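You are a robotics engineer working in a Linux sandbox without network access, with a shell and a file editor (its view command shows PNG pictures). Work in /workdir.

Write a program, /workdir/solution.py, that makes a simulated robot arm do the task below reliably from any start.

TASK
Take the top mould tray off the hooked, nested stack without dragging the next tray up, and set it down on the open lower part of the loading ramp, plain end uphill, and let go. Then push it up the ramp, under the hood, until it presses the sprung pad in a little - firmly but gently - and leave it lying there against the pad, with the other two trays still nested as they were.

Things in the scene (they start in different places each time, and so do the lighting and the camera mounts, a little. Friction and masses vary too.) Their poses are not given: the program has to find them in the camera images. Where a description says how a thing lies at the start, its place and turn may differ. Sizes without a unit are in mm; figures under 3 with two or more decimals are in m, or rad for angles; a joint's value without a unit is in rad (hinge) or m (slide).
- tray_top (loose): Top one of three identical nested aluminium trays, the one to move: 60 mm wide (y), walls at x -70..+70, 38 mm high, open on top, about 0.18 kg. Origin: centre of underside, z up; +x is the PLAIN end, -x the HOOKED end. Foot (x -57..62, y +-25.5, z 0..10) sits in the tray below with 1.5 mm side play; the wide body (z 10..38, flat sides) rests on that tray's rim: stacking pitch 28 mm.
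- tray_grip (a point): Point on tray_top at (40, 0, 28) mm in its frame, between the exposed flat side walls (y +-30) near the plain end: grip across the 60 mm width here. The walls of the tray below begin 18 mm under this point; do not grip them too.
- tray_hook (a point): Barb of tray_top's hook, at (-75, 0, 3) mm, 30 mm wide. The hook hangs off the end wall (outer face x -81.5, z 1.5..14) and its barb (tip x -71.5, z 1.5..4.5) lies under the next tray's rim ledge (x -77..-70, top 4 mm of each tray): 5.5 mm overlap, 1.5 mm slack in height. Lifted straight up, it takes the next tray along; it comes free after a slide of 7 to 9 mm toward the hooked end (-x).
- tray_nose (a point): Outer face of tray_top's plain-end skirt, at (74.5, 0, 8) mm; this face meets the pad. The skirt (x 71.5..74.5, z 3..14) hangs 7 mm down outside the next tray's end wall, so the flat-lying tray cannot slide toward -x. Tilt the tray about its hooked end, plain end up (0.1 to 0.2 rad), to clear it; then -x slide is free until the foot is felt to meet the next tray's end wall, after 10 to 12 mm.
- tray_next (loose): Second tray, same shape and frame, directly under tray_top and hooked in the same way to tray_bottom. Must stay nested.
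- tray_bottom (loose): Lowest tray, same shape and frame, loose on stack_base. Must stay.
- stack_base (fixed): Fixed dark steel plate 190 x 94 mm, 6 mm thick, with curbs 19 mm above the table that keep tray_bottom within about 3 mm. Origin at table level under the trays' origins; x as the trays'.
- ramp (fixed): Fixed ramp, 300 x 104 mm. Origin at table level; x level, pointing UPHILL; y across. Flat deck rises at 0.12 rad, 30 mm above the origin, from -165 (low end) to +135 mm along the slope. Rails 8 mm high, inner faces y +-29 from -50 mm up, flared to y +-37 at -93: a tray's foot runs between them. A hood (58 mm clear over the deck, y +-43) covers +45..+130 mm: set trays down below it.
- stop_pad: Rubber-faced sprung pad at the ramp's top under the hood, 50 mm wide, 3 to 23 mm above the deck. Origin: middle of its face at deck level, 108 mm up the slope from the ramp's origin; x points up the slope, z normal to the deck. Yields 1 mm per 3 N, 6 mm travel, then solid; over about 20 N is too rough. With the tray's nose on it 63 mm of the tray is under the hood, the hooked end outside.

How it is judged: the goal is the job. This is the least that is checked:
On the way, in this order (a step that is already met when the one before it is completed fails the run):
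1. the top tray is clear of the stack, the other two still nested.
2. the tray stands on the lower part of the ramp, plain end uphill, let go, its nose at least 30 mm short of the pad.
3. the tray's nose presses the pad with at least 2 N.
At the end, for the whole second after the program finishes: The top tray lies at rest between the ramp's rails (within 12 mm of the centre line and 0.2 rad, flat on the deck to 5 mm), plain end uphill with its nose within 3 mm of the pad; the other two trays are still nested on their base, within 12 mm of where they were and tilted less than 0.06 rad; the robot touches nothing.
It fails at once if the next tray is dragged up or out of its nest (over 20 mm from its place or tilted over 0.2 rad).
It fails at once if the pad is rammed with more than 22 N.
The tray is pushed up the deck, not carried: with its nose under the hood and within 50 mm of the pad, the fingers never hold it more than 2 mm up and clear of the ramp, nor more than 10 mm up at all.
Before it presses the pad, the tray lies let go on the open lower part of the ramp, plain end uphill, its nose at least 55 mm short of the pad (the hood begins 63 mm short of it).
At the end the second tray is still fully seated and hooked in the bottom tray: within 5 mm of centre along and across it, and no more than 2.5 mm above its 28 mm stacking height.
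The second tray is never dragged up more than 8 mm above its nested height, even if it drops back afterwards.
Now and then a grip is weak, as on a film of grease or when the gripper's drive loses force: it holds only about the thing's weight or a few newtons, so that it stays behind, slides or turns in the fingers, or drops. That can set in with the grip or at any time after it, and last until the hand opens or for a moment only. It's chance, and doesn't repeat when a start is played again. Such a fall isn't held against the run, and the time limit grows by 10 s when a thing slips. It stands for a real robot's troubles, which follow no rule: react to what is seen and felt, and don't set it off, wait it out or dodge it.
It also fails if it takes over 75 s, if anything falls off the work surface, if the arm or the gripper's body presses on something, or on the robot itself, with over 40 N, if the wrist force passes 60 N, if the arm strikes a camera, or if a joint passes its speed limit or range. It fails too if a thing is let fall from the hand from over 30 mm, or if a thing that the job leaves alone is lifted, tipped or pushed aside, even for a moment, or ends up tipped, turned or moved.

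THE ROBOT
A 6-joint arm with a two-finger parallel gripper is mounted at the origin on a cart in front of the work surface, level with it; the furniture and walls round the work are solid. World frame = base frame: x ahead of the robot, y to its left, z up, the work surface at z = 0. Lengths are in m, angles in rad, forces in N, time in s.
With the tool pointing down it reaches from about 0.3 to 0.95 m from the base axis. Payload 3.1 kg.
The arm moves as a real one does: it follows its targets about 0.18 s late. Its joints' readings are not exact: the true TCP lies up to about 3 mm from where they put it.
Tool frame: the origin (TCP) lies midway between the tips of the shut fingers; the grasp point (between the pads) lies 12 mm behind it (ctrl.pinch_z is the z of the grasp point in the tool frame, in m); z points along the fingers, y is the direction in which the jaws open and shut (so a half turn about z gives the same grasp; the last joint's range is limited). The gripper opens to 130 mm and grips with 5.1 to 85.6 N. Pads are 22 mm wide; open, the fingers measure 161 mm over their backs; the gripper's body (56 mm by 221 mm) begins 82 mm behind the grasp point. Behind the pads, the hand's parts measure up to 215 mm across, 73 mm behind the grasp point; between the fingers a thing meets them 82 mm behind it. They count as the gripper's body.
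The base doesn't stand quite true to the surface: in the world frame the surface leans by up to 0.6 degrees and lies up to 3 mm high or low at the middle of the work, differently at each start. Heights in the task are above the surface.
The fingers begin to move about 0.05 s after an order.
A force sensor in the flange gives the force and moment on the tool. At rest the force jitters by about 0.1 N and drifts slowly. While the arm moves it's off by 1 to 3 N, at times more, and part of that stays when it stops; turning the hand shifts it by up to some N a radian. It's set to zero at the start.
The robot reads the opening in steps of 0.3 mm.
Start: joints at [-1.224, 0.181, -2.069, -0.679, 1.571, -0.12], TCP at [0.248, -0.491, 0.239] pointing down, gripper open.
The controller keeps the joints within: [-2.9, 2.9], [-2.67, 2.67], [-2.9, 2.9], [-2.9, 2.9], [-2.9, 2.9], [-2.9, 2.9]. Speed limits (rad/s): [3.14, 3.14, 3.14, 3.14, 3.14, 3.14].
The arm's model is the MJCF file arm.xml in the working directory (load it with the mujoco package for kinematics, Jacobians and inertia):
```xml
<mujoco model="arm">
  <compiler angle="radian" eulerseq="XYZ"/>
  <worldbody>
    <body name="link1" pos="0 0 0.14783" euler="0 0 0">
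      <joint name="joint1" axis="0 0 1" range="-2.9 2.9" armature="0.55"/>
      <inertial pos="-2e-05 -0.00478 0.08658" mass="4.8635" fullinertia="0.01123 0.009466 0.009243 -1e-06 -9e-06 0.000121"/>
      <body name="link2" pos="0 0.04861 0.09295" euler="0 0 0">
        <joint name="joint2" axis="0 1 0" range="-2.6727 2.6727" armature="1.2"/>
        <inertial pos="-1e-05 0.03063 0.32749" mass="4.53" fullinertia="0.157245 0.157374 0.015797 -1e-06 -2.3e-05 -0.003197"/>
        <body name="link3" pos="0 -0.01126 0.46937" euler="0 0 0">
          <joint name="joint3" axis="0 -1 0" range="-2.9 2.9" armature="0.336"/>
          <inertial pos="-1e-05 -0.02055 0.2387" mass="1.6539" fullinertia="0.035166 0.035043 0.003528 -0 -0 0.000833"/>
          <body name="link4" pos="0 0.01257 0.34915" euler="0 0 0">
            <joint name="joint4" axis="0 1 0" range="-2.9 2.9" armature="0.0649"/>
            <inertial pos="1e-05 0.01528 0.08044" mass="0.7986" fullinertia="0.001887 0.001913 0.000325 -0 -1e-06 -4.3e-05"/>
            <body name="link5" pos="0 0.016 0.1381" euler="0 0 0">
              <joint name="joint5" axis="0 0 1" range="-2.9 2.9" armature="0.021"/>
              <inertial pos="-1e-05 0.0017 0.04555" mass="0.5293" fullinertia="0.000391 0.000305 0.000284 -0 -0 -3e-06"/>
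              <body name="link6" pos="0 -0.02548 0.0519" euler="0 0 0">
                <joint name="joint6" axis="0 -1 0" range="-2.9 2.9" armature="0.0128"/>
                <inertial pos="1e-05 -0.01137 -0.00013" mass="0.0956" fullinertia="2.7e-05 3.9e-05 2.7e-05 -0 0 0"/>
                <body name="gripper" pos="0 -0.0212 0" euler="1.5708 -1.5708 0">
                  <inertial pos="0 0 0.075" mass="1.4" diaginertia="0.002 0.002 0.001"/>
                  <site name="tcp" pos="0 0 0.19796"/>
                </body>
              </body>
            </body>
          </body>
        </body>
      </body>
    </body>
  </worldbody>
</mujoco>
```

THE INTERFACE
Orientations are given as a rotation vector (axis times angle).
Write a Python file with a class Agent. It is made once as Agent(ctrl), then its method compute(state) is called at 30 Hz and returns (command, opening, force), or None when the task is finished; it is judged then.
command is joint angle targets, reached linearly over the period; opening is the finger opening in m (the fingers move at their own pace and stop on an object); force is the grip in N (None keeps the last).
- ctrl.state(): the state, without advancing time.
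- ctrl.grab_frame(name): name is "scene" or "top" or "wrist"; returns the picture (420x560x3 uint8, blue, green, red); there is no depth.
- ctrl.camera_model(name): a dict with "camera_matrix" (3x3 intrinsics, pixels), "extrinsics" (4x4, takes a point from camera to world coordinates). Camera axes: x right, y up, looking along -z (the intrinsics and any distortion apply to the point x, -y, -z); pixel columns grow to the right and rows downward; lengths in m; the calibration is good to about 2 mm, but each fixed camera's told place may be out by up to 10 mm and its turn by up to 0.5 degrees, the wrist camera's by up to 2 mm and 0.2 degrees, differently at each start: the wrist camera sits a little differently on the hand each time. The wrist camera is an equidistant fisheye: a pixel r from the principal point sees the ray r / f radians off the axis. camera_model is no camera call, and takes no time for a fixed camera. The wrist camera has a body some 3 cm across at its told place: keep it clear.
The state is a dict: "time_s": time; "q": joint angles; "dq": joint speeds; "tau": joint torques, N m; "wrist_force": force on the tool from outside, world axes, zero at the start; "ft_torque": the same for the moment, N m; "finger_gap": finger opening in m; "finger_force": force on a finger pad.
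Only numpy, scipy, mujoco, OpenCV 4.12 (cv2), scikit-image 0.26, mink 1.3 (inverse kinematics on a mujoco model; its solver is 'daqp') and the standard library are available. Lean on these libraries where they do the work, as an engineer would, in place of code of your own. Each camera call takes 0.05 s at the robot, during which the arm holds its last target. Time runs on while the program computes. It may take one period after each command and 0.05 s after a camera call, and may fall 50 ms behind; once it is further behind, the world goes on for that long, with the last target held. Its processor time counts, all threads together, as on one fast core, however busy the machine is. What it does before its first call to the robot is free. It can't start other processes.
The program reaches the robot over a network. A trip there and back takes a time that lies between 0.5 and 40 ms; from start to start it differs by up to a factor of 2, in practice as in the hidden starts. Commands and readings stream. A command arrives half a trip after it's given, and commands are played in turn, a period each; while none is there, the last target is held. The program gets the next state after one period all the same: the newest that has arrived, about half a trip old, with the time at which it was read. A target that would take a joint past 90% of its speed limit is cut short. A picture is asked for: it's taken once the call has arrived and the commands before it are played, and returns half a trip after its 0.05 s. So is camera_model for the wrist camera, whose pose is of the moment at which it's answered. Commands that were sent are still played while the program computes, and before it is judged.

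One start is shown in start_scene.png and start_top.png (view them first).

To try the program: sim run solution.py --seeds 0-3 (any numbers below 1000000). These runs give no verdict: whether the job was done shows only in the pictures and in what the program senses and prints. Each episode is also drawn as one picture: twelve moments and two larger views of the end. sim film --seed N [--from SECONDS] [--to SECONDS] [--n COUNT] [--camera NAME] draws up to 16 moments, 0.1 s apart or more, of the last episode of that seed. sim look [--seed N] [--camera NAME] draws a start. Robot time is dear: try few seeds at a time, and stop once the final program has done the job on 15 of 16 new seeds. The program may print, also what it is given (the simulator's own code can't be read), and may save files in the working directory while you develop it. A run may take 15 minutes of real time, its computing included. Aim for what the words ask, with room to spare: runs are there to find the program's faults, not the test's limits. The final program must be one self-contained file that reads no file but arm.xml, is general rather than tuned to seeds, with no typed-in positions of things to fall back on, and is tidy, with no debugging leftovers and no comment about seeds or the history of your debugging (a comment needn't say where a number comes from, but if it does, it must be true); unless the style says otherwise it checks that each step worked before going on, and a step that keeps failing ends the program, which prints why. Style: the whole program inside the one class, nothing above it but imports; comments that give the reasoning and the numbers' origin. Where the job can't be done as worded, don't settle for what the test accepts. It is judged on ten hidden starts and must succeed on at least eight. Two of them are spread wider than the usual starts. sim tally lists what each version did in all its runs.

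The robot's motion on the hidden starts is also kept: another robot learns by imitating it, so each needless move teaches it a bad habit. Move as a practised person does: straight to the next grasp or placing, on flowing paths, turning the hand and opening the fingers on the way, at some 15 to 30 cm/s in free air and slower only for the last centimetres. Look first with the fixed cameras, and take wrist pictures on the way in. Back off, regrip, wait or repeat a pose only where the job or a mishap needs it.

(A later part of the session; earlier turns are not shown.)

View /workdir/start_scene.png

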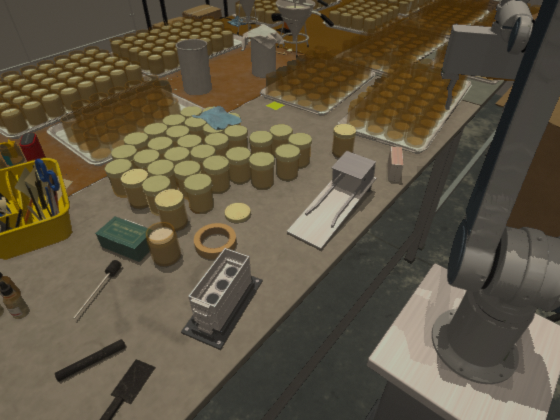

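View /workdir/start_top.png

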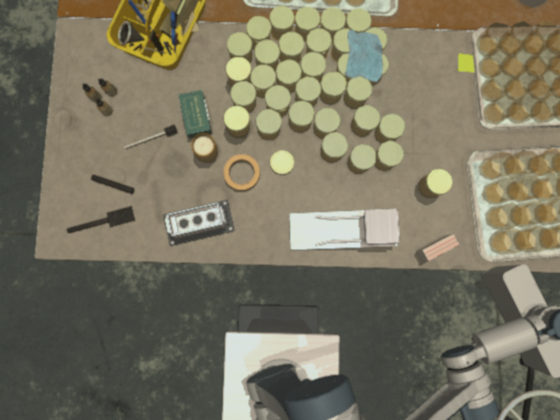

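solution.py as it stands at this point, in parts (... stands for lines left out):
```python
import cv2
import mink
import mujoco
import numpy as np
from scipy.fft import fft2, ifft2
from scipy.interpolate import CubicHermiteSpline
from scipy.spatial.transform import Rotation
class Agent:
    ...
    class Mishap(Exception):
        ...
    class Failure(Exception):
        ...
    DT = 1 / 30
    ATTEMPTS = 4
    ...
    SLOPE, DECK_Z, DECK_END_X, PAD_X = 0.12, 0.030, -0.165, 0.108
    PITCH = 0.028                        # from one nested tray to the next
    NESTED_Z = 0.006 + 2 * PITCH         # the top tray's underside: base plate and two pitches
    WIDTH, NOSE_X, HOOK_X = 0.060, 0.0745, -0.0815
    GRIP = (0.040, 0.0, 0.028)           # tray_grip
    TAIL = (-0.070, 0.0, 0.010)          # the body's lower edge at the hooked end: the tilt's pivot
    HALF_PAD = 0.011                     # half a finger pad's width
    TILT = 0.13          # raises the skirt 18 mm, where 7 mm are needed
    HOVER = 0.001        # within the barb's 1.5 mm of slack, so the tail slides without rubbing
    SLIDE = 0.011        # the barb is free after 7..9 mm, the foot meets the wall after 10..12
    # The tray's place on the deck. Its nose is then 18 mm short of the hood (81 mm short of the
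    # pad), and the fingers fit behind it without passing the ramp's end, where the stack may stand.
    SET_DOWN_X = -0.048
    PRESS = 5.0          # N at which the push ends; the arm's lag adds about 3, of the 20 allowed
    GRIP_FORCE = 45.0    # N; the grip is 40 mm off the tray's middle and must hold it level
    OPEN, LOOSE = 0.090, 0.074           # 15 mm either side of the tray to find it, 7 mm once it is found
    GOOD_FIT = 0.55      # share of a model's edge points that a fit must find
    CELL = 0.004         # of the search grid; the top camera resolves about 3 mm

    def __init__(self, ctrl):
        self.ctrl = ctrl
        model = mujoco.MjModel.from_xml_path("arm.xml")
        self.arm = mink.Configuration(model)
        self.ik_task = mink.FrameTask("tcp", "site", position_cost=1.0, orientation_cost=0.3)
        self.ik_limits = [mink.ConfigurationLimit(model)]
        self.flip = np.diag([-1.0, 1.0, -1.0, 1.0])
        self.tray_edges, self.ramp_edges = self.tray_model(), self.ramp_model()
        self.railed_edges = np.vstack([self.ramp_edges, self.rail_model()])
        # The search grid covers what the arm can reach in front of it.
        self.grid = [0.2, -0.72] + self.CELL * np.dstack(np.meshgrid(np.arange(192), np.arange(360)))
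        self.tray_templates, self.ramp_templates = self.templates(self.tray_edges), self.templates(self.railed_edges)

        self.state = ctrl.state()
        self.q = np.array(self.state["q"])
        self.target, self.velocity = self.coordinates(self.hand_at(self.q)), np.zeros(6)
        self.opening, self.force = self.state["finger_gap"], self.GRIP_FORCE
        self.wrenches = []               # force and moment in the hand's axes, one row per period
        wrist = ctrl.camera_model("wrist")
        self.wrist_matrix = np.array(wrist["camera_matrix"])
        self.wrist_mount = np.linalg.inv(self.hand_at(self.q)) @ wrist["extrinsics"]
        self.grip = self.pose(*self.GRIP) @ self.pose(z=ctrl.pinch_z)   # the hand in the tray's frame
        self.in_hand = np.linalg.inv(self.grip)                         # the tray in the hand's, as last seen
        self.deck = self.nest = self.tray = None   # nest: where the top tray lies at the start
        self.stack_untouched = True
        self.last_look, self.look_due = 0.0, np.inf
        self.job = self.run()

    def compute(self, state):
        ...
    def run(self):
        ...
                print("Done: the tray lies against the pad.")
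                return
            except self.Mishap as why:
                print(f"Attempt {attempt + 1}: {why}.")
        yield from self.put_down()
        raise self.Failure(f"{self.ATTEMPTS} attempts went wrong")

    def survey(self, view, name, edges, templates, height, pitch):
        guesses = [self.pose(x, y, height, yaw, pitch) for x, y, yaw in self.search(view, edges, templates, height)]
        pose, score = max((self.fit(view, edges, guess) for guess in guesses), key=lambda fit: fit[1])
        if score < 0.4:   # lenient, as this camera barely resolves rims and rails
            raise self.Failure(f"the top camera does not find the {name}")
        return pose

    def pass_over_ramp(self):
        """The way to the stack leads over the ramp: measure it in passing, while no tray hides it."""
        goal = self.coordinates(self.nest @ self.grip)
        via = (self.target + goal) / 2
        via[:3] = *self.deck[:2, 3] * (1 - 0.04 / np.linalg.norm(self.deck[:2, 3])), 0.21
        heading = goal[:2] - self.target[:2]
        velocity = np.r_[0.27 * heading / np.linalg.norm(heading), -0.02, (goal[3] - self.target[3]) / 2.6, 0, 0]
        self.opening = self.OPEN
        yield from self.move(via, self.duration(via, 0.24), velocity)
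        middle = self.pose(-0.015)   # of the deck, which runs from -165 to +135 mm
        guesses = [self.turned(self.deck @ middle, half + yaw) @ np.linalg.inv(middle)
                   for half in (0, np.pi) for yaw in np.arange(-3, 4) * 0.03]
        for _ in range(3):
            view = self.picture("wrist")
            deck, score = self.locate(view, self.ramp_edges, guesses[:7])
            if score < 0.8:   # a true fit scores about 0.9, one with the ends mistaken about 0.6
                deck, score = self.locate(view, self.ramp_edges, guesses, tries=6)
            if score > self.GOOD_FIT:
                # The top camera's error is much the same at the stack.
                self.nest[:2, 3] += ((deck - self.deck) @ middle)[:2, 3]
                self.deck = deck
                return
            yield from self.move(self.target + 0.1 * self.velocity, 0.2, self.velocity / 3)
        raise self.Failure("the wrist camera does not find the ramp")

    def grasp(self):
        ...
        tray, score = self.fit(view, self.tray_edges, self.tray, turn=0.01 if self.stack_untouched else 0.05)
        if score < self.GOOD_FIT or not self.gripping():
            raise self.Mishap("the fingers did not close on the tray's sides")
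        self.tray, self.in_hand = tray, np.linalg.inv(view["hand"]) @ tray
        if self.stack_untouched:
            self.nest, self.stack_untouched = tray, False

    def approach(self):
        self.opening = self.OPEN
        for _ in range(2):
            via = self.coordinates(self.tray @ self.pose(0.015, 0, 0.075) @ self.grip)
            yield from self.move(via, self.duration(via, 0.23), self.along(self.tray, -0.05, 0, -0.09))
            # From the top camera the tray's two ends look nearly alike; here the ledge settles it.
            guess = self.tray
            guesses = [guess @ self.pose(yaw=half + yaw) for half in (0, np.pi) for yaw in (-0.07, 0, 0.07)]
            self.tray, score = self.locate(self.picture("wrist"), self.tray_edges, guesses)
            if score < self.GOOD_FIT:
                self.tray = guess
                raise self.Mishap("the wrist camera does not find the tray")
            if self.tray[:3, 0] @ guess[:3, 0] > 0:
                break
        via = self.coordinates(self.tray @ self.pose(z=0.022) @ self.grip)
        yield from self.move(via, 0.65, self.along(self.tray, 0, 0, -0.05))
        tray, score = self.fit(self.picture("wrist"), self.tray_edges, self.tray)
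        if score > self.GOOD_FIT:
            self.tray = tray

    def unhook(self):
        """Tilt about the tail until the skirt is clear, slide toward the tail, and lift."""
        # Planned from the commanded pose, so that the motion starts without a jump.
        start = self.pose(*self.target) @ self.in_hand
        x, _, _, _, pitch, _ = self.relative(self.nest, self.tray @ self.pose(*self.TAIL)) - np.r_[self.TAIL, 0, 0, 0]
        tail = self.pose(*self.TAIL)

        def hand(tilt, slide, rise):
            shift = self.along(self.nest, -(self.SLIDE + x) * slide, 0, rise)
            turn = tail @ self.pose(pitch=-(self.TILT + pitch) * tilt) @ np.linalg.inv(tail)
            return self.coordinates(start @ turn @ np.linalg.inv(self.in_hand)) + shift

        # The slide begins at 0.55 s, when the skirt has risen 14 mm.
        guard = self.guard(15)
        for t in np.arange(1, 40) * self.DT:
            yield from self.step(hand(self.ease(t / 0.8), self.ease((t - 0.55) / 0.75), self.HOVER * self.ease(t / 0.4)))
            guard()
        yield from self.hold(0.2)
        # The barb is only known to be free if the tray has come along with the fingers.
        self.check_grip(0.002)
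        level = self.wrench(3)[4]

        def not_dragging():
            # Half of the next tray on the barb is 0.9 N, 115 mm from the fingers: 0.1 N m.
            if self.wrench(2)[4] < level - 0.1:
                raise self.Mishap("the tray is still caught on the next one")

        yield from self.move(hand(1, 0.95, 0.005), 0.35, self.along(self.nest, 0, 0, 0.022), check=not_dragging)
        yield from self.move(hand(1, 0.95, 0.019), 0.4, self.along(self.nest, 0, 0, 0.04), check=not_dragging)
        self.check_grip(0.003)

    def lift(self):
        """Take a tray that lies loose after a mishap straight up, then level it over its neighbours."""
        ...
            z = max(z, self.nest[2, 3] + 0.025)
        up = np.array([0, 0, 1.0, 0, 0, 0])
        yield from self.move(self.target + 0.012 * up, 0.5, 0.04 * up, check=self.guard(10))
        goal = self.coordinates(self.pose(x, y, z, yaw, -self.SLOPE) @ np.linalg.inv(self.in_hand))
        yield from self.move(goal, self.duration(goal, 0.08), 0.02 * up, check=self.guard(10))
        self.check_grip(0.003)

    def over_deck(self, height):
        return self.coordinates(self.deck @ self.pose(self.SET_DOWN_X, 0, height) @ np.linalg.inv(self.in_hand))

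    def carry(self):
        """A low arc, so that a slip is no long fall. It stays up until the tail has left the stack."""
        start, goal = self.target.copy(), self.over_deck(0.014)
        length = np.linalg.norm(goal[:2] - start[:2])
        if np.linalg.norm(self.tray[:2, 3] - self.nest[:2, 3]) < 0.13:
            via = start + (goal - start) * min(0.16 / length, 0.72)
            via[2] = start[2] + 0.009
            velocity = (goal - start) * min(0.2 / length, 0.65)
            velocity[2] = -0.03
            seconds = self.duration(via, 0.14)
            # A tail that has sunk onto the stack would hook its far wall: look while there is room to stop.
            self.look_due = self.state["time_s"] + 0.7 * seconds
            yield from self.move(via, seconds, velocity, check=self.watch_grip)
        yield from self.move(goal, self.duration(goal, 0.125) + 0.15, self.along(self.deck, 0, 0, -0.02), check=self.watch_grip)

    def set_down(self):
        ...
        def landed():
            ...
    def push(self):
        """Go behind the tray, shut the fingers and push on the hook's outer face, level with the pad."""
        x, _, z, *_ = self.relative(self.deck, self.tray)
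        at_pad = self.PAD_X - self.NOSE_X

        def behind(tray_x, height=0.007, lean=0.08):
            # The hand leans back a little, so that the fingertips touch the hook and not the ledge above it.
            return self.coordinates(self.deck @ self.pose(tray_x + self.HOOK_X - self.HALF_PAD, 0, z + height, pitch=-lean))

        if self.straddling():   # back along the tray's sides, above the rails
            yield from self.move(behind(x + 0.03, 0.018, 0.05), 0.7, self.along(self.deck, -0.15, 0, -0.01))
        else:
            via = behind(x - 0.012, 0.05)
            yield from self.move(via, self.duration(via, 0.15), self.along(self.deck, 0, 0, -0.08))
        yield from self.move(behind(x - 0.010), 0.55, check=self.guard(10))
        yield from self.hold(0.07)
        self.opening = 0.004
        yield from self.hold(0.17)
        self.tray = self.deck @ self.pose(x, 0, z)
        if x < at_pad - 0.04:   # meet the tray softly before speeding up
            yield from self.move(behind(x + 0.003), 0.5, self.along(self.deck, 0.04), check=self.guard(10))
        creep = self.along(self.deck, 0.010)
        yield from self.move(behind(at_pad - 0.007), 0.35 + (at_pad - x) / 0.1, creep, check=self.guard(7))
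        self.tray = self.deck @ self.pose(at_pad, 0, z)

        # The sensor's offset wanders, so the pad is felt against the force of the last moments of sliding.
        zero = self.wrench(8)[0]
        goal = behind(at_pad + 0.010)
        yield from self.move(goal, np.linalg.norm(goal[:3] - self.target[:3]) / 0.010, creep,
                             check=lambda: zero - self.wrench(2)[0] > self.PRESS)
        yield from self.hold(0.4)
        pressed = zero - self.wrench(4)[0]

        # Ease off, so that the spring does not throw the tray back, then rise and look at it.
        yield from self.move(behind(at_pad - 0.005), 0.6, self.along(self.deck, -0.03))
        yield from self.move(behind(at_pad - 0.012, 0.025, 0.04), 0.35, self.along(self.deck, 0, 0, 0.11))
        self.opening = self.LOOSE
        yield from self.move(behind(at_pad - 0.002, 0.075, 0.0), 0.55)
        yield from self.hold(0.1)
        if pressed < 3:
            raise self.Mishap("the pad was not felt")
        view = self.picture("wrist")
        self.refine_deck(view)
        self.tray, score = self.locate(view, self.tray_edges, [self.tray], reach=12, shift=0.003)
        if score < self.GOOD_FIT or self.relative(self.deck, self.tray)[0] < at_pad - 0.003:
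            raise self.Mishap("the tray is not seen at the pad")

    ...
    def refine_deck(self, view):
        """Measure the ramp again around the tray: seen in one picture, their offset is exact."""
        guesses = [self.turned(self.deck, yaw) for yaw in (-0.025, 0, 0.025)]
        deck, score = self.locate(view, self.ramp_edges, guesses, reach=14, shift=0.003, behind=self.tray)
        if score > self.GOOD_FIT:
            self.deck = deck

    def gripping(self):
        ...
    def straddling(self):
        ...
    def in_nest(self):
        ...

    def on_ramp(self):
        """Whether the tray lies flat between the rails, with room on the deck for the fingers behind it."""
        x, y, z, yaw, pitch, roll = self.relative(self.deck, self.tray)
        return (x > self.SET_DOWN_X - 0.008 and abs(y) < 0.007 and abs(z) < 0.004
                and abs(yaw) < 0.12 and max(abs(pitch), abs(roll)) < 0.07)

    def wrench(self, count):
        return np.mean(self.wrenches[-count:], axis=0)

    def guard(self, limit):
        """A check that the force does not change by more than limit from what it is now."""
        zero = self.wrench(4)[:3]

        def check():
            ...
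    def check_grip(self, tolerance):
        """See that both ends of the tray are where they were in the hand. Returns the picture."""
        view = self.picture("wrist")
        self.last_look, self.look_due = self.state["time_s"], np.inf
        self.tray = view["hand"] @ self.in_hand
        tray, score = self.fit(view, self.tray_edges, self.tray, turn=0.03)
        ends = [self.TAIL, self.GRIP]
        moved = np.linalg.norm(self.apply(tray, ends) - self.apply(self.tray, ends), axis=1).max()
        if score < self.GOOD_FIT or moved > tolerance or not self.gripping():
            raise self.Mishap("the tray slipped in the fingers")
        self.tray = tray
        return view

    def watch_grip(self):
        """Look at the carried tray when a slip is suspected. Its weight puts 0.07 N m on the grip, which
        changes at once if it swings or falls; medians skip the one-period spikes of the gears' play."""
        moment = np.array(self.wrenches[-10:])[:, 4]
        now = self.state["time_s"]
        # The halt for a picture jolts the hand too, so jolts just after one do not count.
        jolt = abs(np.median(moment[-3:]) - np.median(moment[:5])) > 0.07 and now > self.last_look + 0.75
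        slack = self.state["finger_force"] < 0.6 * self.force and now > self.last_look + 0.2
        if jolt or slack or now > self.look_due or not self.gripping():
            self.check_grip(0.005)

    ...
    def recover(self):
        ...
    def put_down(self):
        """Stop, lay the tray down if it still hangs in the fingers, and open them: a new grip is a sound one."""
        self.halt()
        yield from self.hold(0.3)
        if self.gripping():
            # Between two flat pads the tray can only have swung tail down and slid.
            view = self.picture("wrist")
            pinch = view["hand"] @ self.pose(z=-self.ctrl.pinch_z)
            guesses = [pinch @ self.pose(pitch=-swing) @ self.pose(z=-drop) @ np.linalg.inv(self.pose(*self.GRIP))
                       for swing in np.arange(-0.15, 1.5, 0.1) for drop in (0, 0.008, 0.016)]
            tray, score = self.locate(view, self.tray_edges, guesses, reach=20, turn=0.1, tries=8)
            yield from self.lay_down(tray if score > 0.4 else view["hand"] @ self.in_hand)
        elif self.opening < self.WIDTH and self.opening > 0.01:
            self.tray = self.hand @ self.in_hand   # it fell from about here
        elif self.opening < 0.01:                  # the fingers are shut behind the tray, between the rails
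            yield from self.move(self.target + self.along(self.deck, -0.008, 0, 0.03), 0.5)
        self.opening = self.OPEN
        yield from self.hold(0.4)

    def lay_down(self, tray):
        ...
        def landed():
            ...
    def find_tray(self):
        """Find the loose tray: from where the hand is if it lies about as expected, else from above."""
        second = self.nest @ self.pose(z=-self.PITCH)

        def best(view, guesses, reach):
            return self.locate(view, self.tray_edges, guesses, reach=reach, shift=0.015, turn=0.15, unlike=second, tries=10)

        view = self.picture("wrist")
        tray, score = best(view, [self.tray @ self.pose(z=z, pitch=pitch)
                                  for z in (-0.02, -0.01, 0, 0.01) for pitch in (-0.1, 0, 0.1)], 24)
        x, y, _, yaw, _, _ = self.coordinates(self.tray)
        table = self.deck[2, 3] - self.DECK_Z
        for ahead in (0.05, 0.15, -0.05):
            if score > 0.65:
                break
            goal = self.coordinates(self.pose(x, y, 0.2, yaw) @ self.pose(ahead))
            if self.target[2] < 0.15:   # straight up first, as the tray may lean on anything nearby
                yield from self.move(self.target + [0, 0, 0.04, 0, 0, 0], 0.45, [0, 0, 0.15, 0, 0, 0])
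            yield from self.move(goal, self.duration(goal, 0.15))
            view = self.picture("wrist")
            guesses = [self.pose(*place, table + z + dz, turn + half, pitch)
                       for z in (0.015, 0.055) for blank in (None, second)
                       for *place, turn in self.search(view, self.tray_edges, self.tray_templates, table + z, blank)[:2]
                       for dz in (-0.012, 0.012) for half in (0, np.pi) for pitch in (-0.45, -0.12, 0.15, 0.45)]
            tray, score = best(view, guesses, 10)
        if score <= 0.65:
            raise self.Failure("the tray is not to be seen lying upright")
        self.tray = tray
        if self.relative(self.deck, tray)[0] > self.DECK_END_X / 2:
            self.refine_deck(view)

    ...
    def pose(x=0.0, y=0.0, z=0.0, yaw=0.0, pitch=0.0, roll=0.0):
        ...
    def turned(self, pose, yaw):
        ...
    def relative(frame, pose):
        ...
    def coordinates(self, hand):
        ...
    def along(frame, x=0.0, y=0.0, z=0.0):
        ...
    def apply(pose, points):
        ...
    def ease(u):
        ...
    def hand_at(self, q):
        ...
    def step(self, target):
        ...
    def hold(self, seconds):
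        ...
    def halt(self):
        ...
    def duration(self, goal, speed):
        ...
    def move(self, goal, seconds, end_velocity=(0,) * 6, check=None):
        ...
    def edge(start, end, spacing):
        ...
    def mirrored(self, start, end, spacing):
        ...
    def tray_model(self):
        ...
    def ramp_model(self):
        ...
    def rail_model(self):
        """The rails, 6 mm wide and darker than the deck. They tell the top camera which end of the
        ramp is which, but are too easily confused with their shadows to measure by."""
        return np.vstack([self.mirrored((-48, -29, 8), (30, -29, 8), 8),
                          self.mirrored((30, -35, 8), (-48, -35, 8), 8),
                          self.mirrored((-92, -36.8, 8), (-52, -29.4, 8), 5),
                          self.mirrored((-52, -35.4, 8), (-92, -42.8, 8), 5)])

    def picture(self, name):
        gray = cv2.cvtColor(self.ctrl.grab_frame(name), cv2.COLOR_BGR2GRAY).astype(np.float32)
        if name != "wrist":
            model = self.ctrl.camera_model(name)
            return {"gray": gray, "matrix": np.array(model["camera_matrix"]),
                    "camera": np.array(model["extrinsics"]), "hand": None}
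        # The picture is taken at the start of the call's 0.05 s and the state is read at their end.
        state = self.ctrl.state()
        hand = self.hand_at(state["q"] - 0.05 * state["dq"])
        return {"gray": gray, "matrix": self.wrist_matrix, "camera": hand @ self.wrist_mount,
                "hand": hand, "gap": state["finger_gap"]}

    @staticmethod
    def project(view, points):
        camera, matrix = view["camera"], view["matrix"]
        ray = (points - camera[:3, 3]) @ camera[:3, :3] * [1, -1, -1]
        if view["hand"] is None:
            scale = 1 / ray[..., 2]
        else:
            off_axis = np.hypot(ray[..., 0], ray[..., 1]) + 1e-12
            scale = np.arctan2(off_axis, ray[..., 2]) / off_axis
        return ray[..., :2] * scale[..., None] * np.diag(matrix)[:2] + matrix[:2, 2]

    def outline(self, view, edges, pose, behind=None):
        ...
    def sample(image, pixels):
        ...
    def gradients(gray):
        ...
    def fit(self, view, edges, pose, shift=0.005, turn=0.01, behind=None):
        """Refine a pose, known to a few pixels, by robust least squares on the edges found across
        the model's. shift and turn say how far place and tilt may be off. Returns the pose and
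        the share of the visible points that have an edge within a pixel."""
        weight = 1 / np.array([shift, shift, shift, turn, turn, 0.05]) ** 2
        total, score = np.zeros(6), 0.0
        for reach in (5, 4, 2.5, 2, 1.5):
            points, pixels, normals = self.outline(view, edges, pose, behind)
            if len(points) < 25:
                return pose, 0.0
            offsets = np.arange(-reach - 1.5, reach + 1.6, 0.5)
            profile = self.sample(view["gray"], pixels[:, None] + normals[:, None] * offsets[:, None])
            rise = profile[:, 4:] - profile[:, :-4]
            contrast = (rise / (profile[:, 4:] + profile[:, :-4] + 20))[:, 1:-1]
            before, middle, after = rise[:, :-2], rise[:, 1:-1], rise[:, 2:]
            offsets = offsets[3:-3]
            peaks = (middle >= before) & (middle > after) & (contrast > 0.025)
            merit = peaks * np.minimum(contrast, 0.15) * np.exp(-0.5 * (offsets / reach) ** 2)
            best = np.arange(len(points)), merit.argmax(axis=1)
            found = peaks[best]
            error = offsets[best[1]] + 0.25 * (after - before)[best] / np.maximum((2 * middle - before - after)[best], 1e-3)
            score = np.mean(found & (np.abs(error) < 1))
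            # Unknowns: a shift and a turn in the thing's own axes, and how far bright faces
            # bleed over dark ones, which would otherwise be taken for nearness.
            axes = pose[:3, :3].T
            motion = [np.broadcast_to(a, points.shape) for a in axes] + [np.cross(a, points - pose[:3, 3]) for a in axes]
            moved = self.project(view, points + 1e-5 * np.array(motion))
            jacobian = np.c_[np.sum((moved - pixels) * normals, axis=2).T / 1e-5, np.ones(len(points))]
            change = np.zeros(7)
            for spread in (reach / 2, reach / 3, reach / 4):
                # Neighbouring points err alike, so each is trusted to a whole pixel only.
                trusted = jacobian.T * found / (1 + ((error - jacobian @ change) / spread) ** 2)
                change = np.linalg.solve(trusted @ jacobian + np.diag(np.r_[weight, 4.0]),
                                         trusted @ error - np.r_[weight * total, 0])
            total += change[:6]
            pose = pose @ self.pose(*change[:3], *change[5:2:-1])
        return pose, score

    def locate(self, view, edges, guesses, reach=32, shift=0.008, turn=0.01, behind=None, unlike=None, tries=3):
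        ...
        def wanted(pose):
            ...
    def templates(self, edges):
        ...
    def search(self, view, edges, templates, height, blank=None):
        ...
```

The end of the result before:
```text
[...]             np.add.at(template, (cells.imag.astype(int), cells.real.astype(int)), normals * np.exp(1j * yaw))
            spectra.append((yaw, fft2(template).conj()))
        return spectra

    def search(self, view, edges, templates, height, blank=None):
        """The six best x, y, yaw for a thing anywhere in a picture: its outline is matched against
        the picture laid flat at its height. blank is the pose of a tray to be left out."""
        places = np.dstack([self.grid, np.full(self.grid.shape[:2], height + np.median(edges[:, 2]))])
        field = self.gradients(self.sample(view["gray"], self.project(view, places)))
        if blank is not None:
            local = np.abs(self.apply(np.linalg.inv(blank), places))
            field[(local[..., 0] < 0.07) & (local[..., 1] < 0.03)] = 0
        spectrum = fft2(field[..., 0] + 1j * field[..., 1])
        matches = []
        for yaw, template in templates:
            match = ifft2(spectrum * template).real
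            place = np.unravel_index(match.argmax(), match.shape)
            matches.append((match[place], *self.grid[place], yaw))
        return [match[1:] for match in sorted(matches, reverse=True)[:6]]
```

```bash
cd /workdir; python - <<'E'
s=open('solution.py').read()
def rep(a,b):
    global s
    assert s.count(a)==1,(s.count(a),a); s=s.replace(a,b)
rep("if self.wrench(2)[4] < level - 0.1:","if max(wrench[4] for wrench in self.wrenches[-2:]) < level - 0.1:")
rep('''        else:
            via = behind(x - 0.012, 0.05)
            yield from self.move(via, self.duration(via, 0.15), self.along(self.deck, 0, 0, -0.08))
''','''        else:                   # from above, with the fingers shut so that they fit between the rails
            via = behind(x - 0.012, 0.05)
            yield from self.move(via, self.duration(via, 0.15), self.along(self.deck, 0, 0, -0.08))
            self.opening = self.SHUT
''')
rep("        self.opening = 0.004\n","        self.opening = self.SHUT\n")
rep('''    OPEN, LOOSE = 0.090, 0.074           # 15 mm either side of the tray to find it, 7 mm once it is found
''','''    OPEN = 0.090         # 15 mm either side of the tray, while its place is uncertain
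    LOOSE = 0.074        # 7 mm either side, once it is known
    SHUT = 0.004         # for pushing; the pads do not press on each other
''')
rep('''        elif self.opening < self.WIDTH and self.opening > 0.01:
            self.tray = self.hand @ self.in_hand   # it fell from about here
        elif self.opening < 0.01:                  # the fingers are shut behind the tray, between the rails
            yield from self.move(self.target + self.along(self.deck, -0.008, 0, 0.03), 0.5)
''','''        elif self.opening == self.SHUT:   # behind the tray: rise above the rails before opening
            yield from self.move(self.target + self.along(self.deck, -0.008, 0, 0.03), 0.5)
        elif self.opening < self.WIDTH:   # the tray fell from about here
            self.tray = self.hand @ self.in_hand
''')
rep("and open them: a new grip is a sound one.","and open them for a new grip.")
rep("            tray, score = best(view, guesses, 10)\n        if score <= 0.65:","            tray, score = max((tray, score), best(view, guesses, 10), key=lambda fit: fit[1])\n        if score < self.GOOD_FIT:")
rep('''        second = self.nest @ self.pose(z=-self.PITCH)
''','''        second = self.nest @ self.pose(z=-self.PITCH)   # looks just the same and must not be taken for it
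''')
rep("            if score > 0.65:\n","            if score > self.GOOD_FIT + 0.1:\n")
rep('''            return self.locate(view, self.tray_edges, guesses, reach=reach, shift=0.015, turn=0.15, unlike=second, tries=10)''','''            return self.locate(view, self.tray_edges, guesses, reach, shift=0.015, turn=0.15, unlike=second, tries=10)''')
rep('''            guesses = [self.pose(*place,''','''            # It may lie on the table, the ramp or the stack, or lean from one to another.
            guesses = [self.pose(*place,''')
rep("seen in one picture, their offset is exact.","in one picture, both share the camera's error.")
rep("medians skip the one-period spikes of the gears' play.","medians skip the sensor's one-period spikes.")
rep("# The picture is taken at the start of the call's 0.05 s and the state is read at their end.","# The picture is older than the state read after it, by about the call's 0.05 s.")
rep('''        via[:3] = *self.deck''','''        # At this height the whole ramp is in view; a little inside it, as the camera hangs outboard here.
        via[:3] = *self.deck''')
rep('''        velocity = np.r_[0.27 * heading / np.linalg.norm(heading), -0.02, (goal[3] - self.target[3]) / 2.6, 0, 0]
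''','''        turn_rate = (goal[3] - self.target[3]) / 2.6   # spreads the hand's turn over the whole way
        velocity = np.r_[0.27 * heading / np.linalg.norm(heading), -0.02, turn_rate, 0, 0]
''')
rep('''    def survey(self, view, name, edges, templates, height, pitch):
''','''    def survey(self, view, name, edges, templates, height, pitch):
        """A thing's rough pose from the top camera, given the height and tilt at which it stands."""
''')
rep('''    def approach(self):
''','''    def approach(self):
        """Bring the open fingers to just above the tray's rim, measuring the tray on the way in."""
''')
rep('''    def over_deck(self, height):
''','''    def over_deck(self, height):
        """The hand's coordinates that hold the tray this far above its place on the deck."""
''')
rep('''        yield from self.move(hand(1, 0.95, 0.005)''','''        # Ease 0.5 mm off the end wall while rising, slowly enough to stop if the barb still holds.
        yield from self.move(hand(1, 0.95, 0.005)''')
rep('''        yield from self.move(goal, self.duration(goal, 0.125) + 0.15, self.along(self.deck, 0, 0, -0.02), check=self.watch_grip)''','''        sink = self.along(self.deck, 0, 0, -0.02)
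        yield from self.move(goal, self.duration(goal, 0.125) + 0.15, sink, check=self.watch_grip)''')
rep('''            return self.coordinates(self.deck @ self.pose(tray_x + self.HOOK_X - self.HALF_PAD, 0, z + height, pitch=-lean))''','''            tip_x = tray_x + self.HOOK_X - self.HALF_PAD
            return self.coordinates(self.deck @ self.pose(tip_x, 0, z + height, pitch=-lean))''')
rep('''            error = offsets[best[1]] + 0.25 * (after - before)[best] / np.maximum((2 * middle - before - after)[best], 1e-3)
''','''            curvature = np.maximum((2 * middle - before - after)[best], 1e-3)
            error = offsets[best[1]] + 0.25 * (after - before)[best] / curvature   # a parabola's vertex
''')
rep('''        yield from self.hold(0.07)
''','''        yield from self.hold(0.07)   # the lagging fingers pass the hook before they shut
''')
rep('''"""See that both ends of the tray are where''','''"""See that the tray's tail and grip point are where''')
rep('''    def wrench(self, count):
''','''    def wrench(self, count):
        """Force and moment in the hand's axes, averaged over the last count periods."""
''')
rep('''    def picture(self, name):
''','''    def picture(self, name):
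        """A grey picture with its camera's model and, for the wrist camera, the hand's pose."""
''')
rep('''    def project(view, points):
''','''    def project(view, points):
        """World points to pixels: a pinhole for the top camera, an equidistant fisheye at the wrist."""
''')
rep('''        self.stack_untouched = True
''','''        self.hand = self.hand_at(self.q)           # as measured; the target leads it
        self.stack_untouched = True
''')
rep("self.last_look, self.look_due = 0.0, np.inf\n        self.job","self.last_look, self.look_due = 0.0, np.inf   # times of the pictures that check the grip\n        self.job")
open('solution.py','w').write(s)
E
cat > ends.py <<'E'
import cv2,sys,glob,os,numpy as np
T=[]
for k in sys.argv[1:]:
    f=max(glob.glob(f'pics/film_*_{k}.png'),key=os.path.getmtime); im=cv2.imread(f)
    a=cv2.resize(im[675+150:675+310,600+130:600+480],None,fx=2.6,fy=2.6,interpolation=cv2.INTER_CUBIC); cv2.putText(a,k,(5,25),0,.9,(0,255,0),2); T.append(a)
while len(T)%2:T.append(T[0]*0)
cv2.imwrite('m.png',np.vstack([np.hstack(T[i:i+2]) for i in range(0,len(T),2)]))
E
sim run solution.py --seeds 100-103; sim run solution.py --seeds 104-107; python ends.py $(seq 100 107)
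```

View /workdir/m.png

```text
seed 100: ran (18.72 s, 0.13 s of it while the program computed)
  peaks (forces smoothed over 0.04 s; joint_speed as a share of its limit): {'wrist_N': 8.65, 'joint_speed': 0.26}
  printed:
    Done: the tray lies against the pad.
seed 101: ran (20.15 s, 0.12 s of it while the program computed)
  peaks (forces smoothed over 0.04 s; joint_speed as a share of its limit): {'wrist_N': 9.38, 'joint_speed': 0.2}
  printed:
    Done: the tray lies against the pad.
seed 102: ran (23.67 s, 0.19 s of it while the program computed)
  peaks (forces smoothed over 0.04 s; joint_speed as a share of its limit): {'wrist_N': 9.73, 'joint_speed': 0.27}
  printed:
    Attempt 1: the tray slipped in the fingers.
    Done: the tray lies against the pad.
seed 103: ran (20.02 s, 0.13 s of it while the program computed)
  peaks (forces smoothed over 0.04 s; joint_speed as a share of its limit): {'wrist_N': 9.97, 'joint_speed': 0.23}
  printed:
    Done: the tray lies against the pad.
seed 100 drawn, picture: /workdir/pics/film_23_100.png
seed 101 drawn, picture: /workdir/pics/film_23_101.png
seed 102 drawn, picture: /workdir/pics/film_23_102.png
seed 103 drawn, picture: /workdir/pics/film_23_103.png
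4 run
seed 104: ran (19.41 s, 0.14 s of it while the program computed)
  peaks (forces smoothed over 0.04 s; joint_speed as a share of its limit): {'wrist_N': 8.65, 'joint_speed': 0.22}
  printed:
    Done: the tray lies against the pad.
seed 105: ran (20.55 s, 0.12 s of it while the program computed)
  peaks (forces smoothed over 0.04 s; joint_speed as a share of its limit): {'wrist_N': 9.75, 'joint_speed': 0.21}
  printed:
    Done: the tray lies against the pad.
seed 106: ran (20.32 s, 0.15 s of it while the program computed)
  peaks (forces smoothed over 0.04 s; joint_speed as a share of its limit): {'wrist_N': 9.8, 'joint_speed': 0.2}
  printed:
    Done: the tray lies against the pad.
seed 107: ran (20.18 s, 0.13 s of it while the program computed)
  peaks (forces smoothed over 0.04 s; joint_speed as a share of its limit): {'wrist_N': 9.8, 'joint_speed': 0.21}
  printed:
    Done: the tray lies against the pad.
seed 104 drawn, picture: /workdir/pics/film_27_104.png
seed 105 drawn, picture: /workdir/pics/film_27_105.png
seed 106 drawn, picture: /workdir/pics/film_27_106.png
seed 107 drawn, picture: /workdir/pics/film_27_107.png
4 run
```

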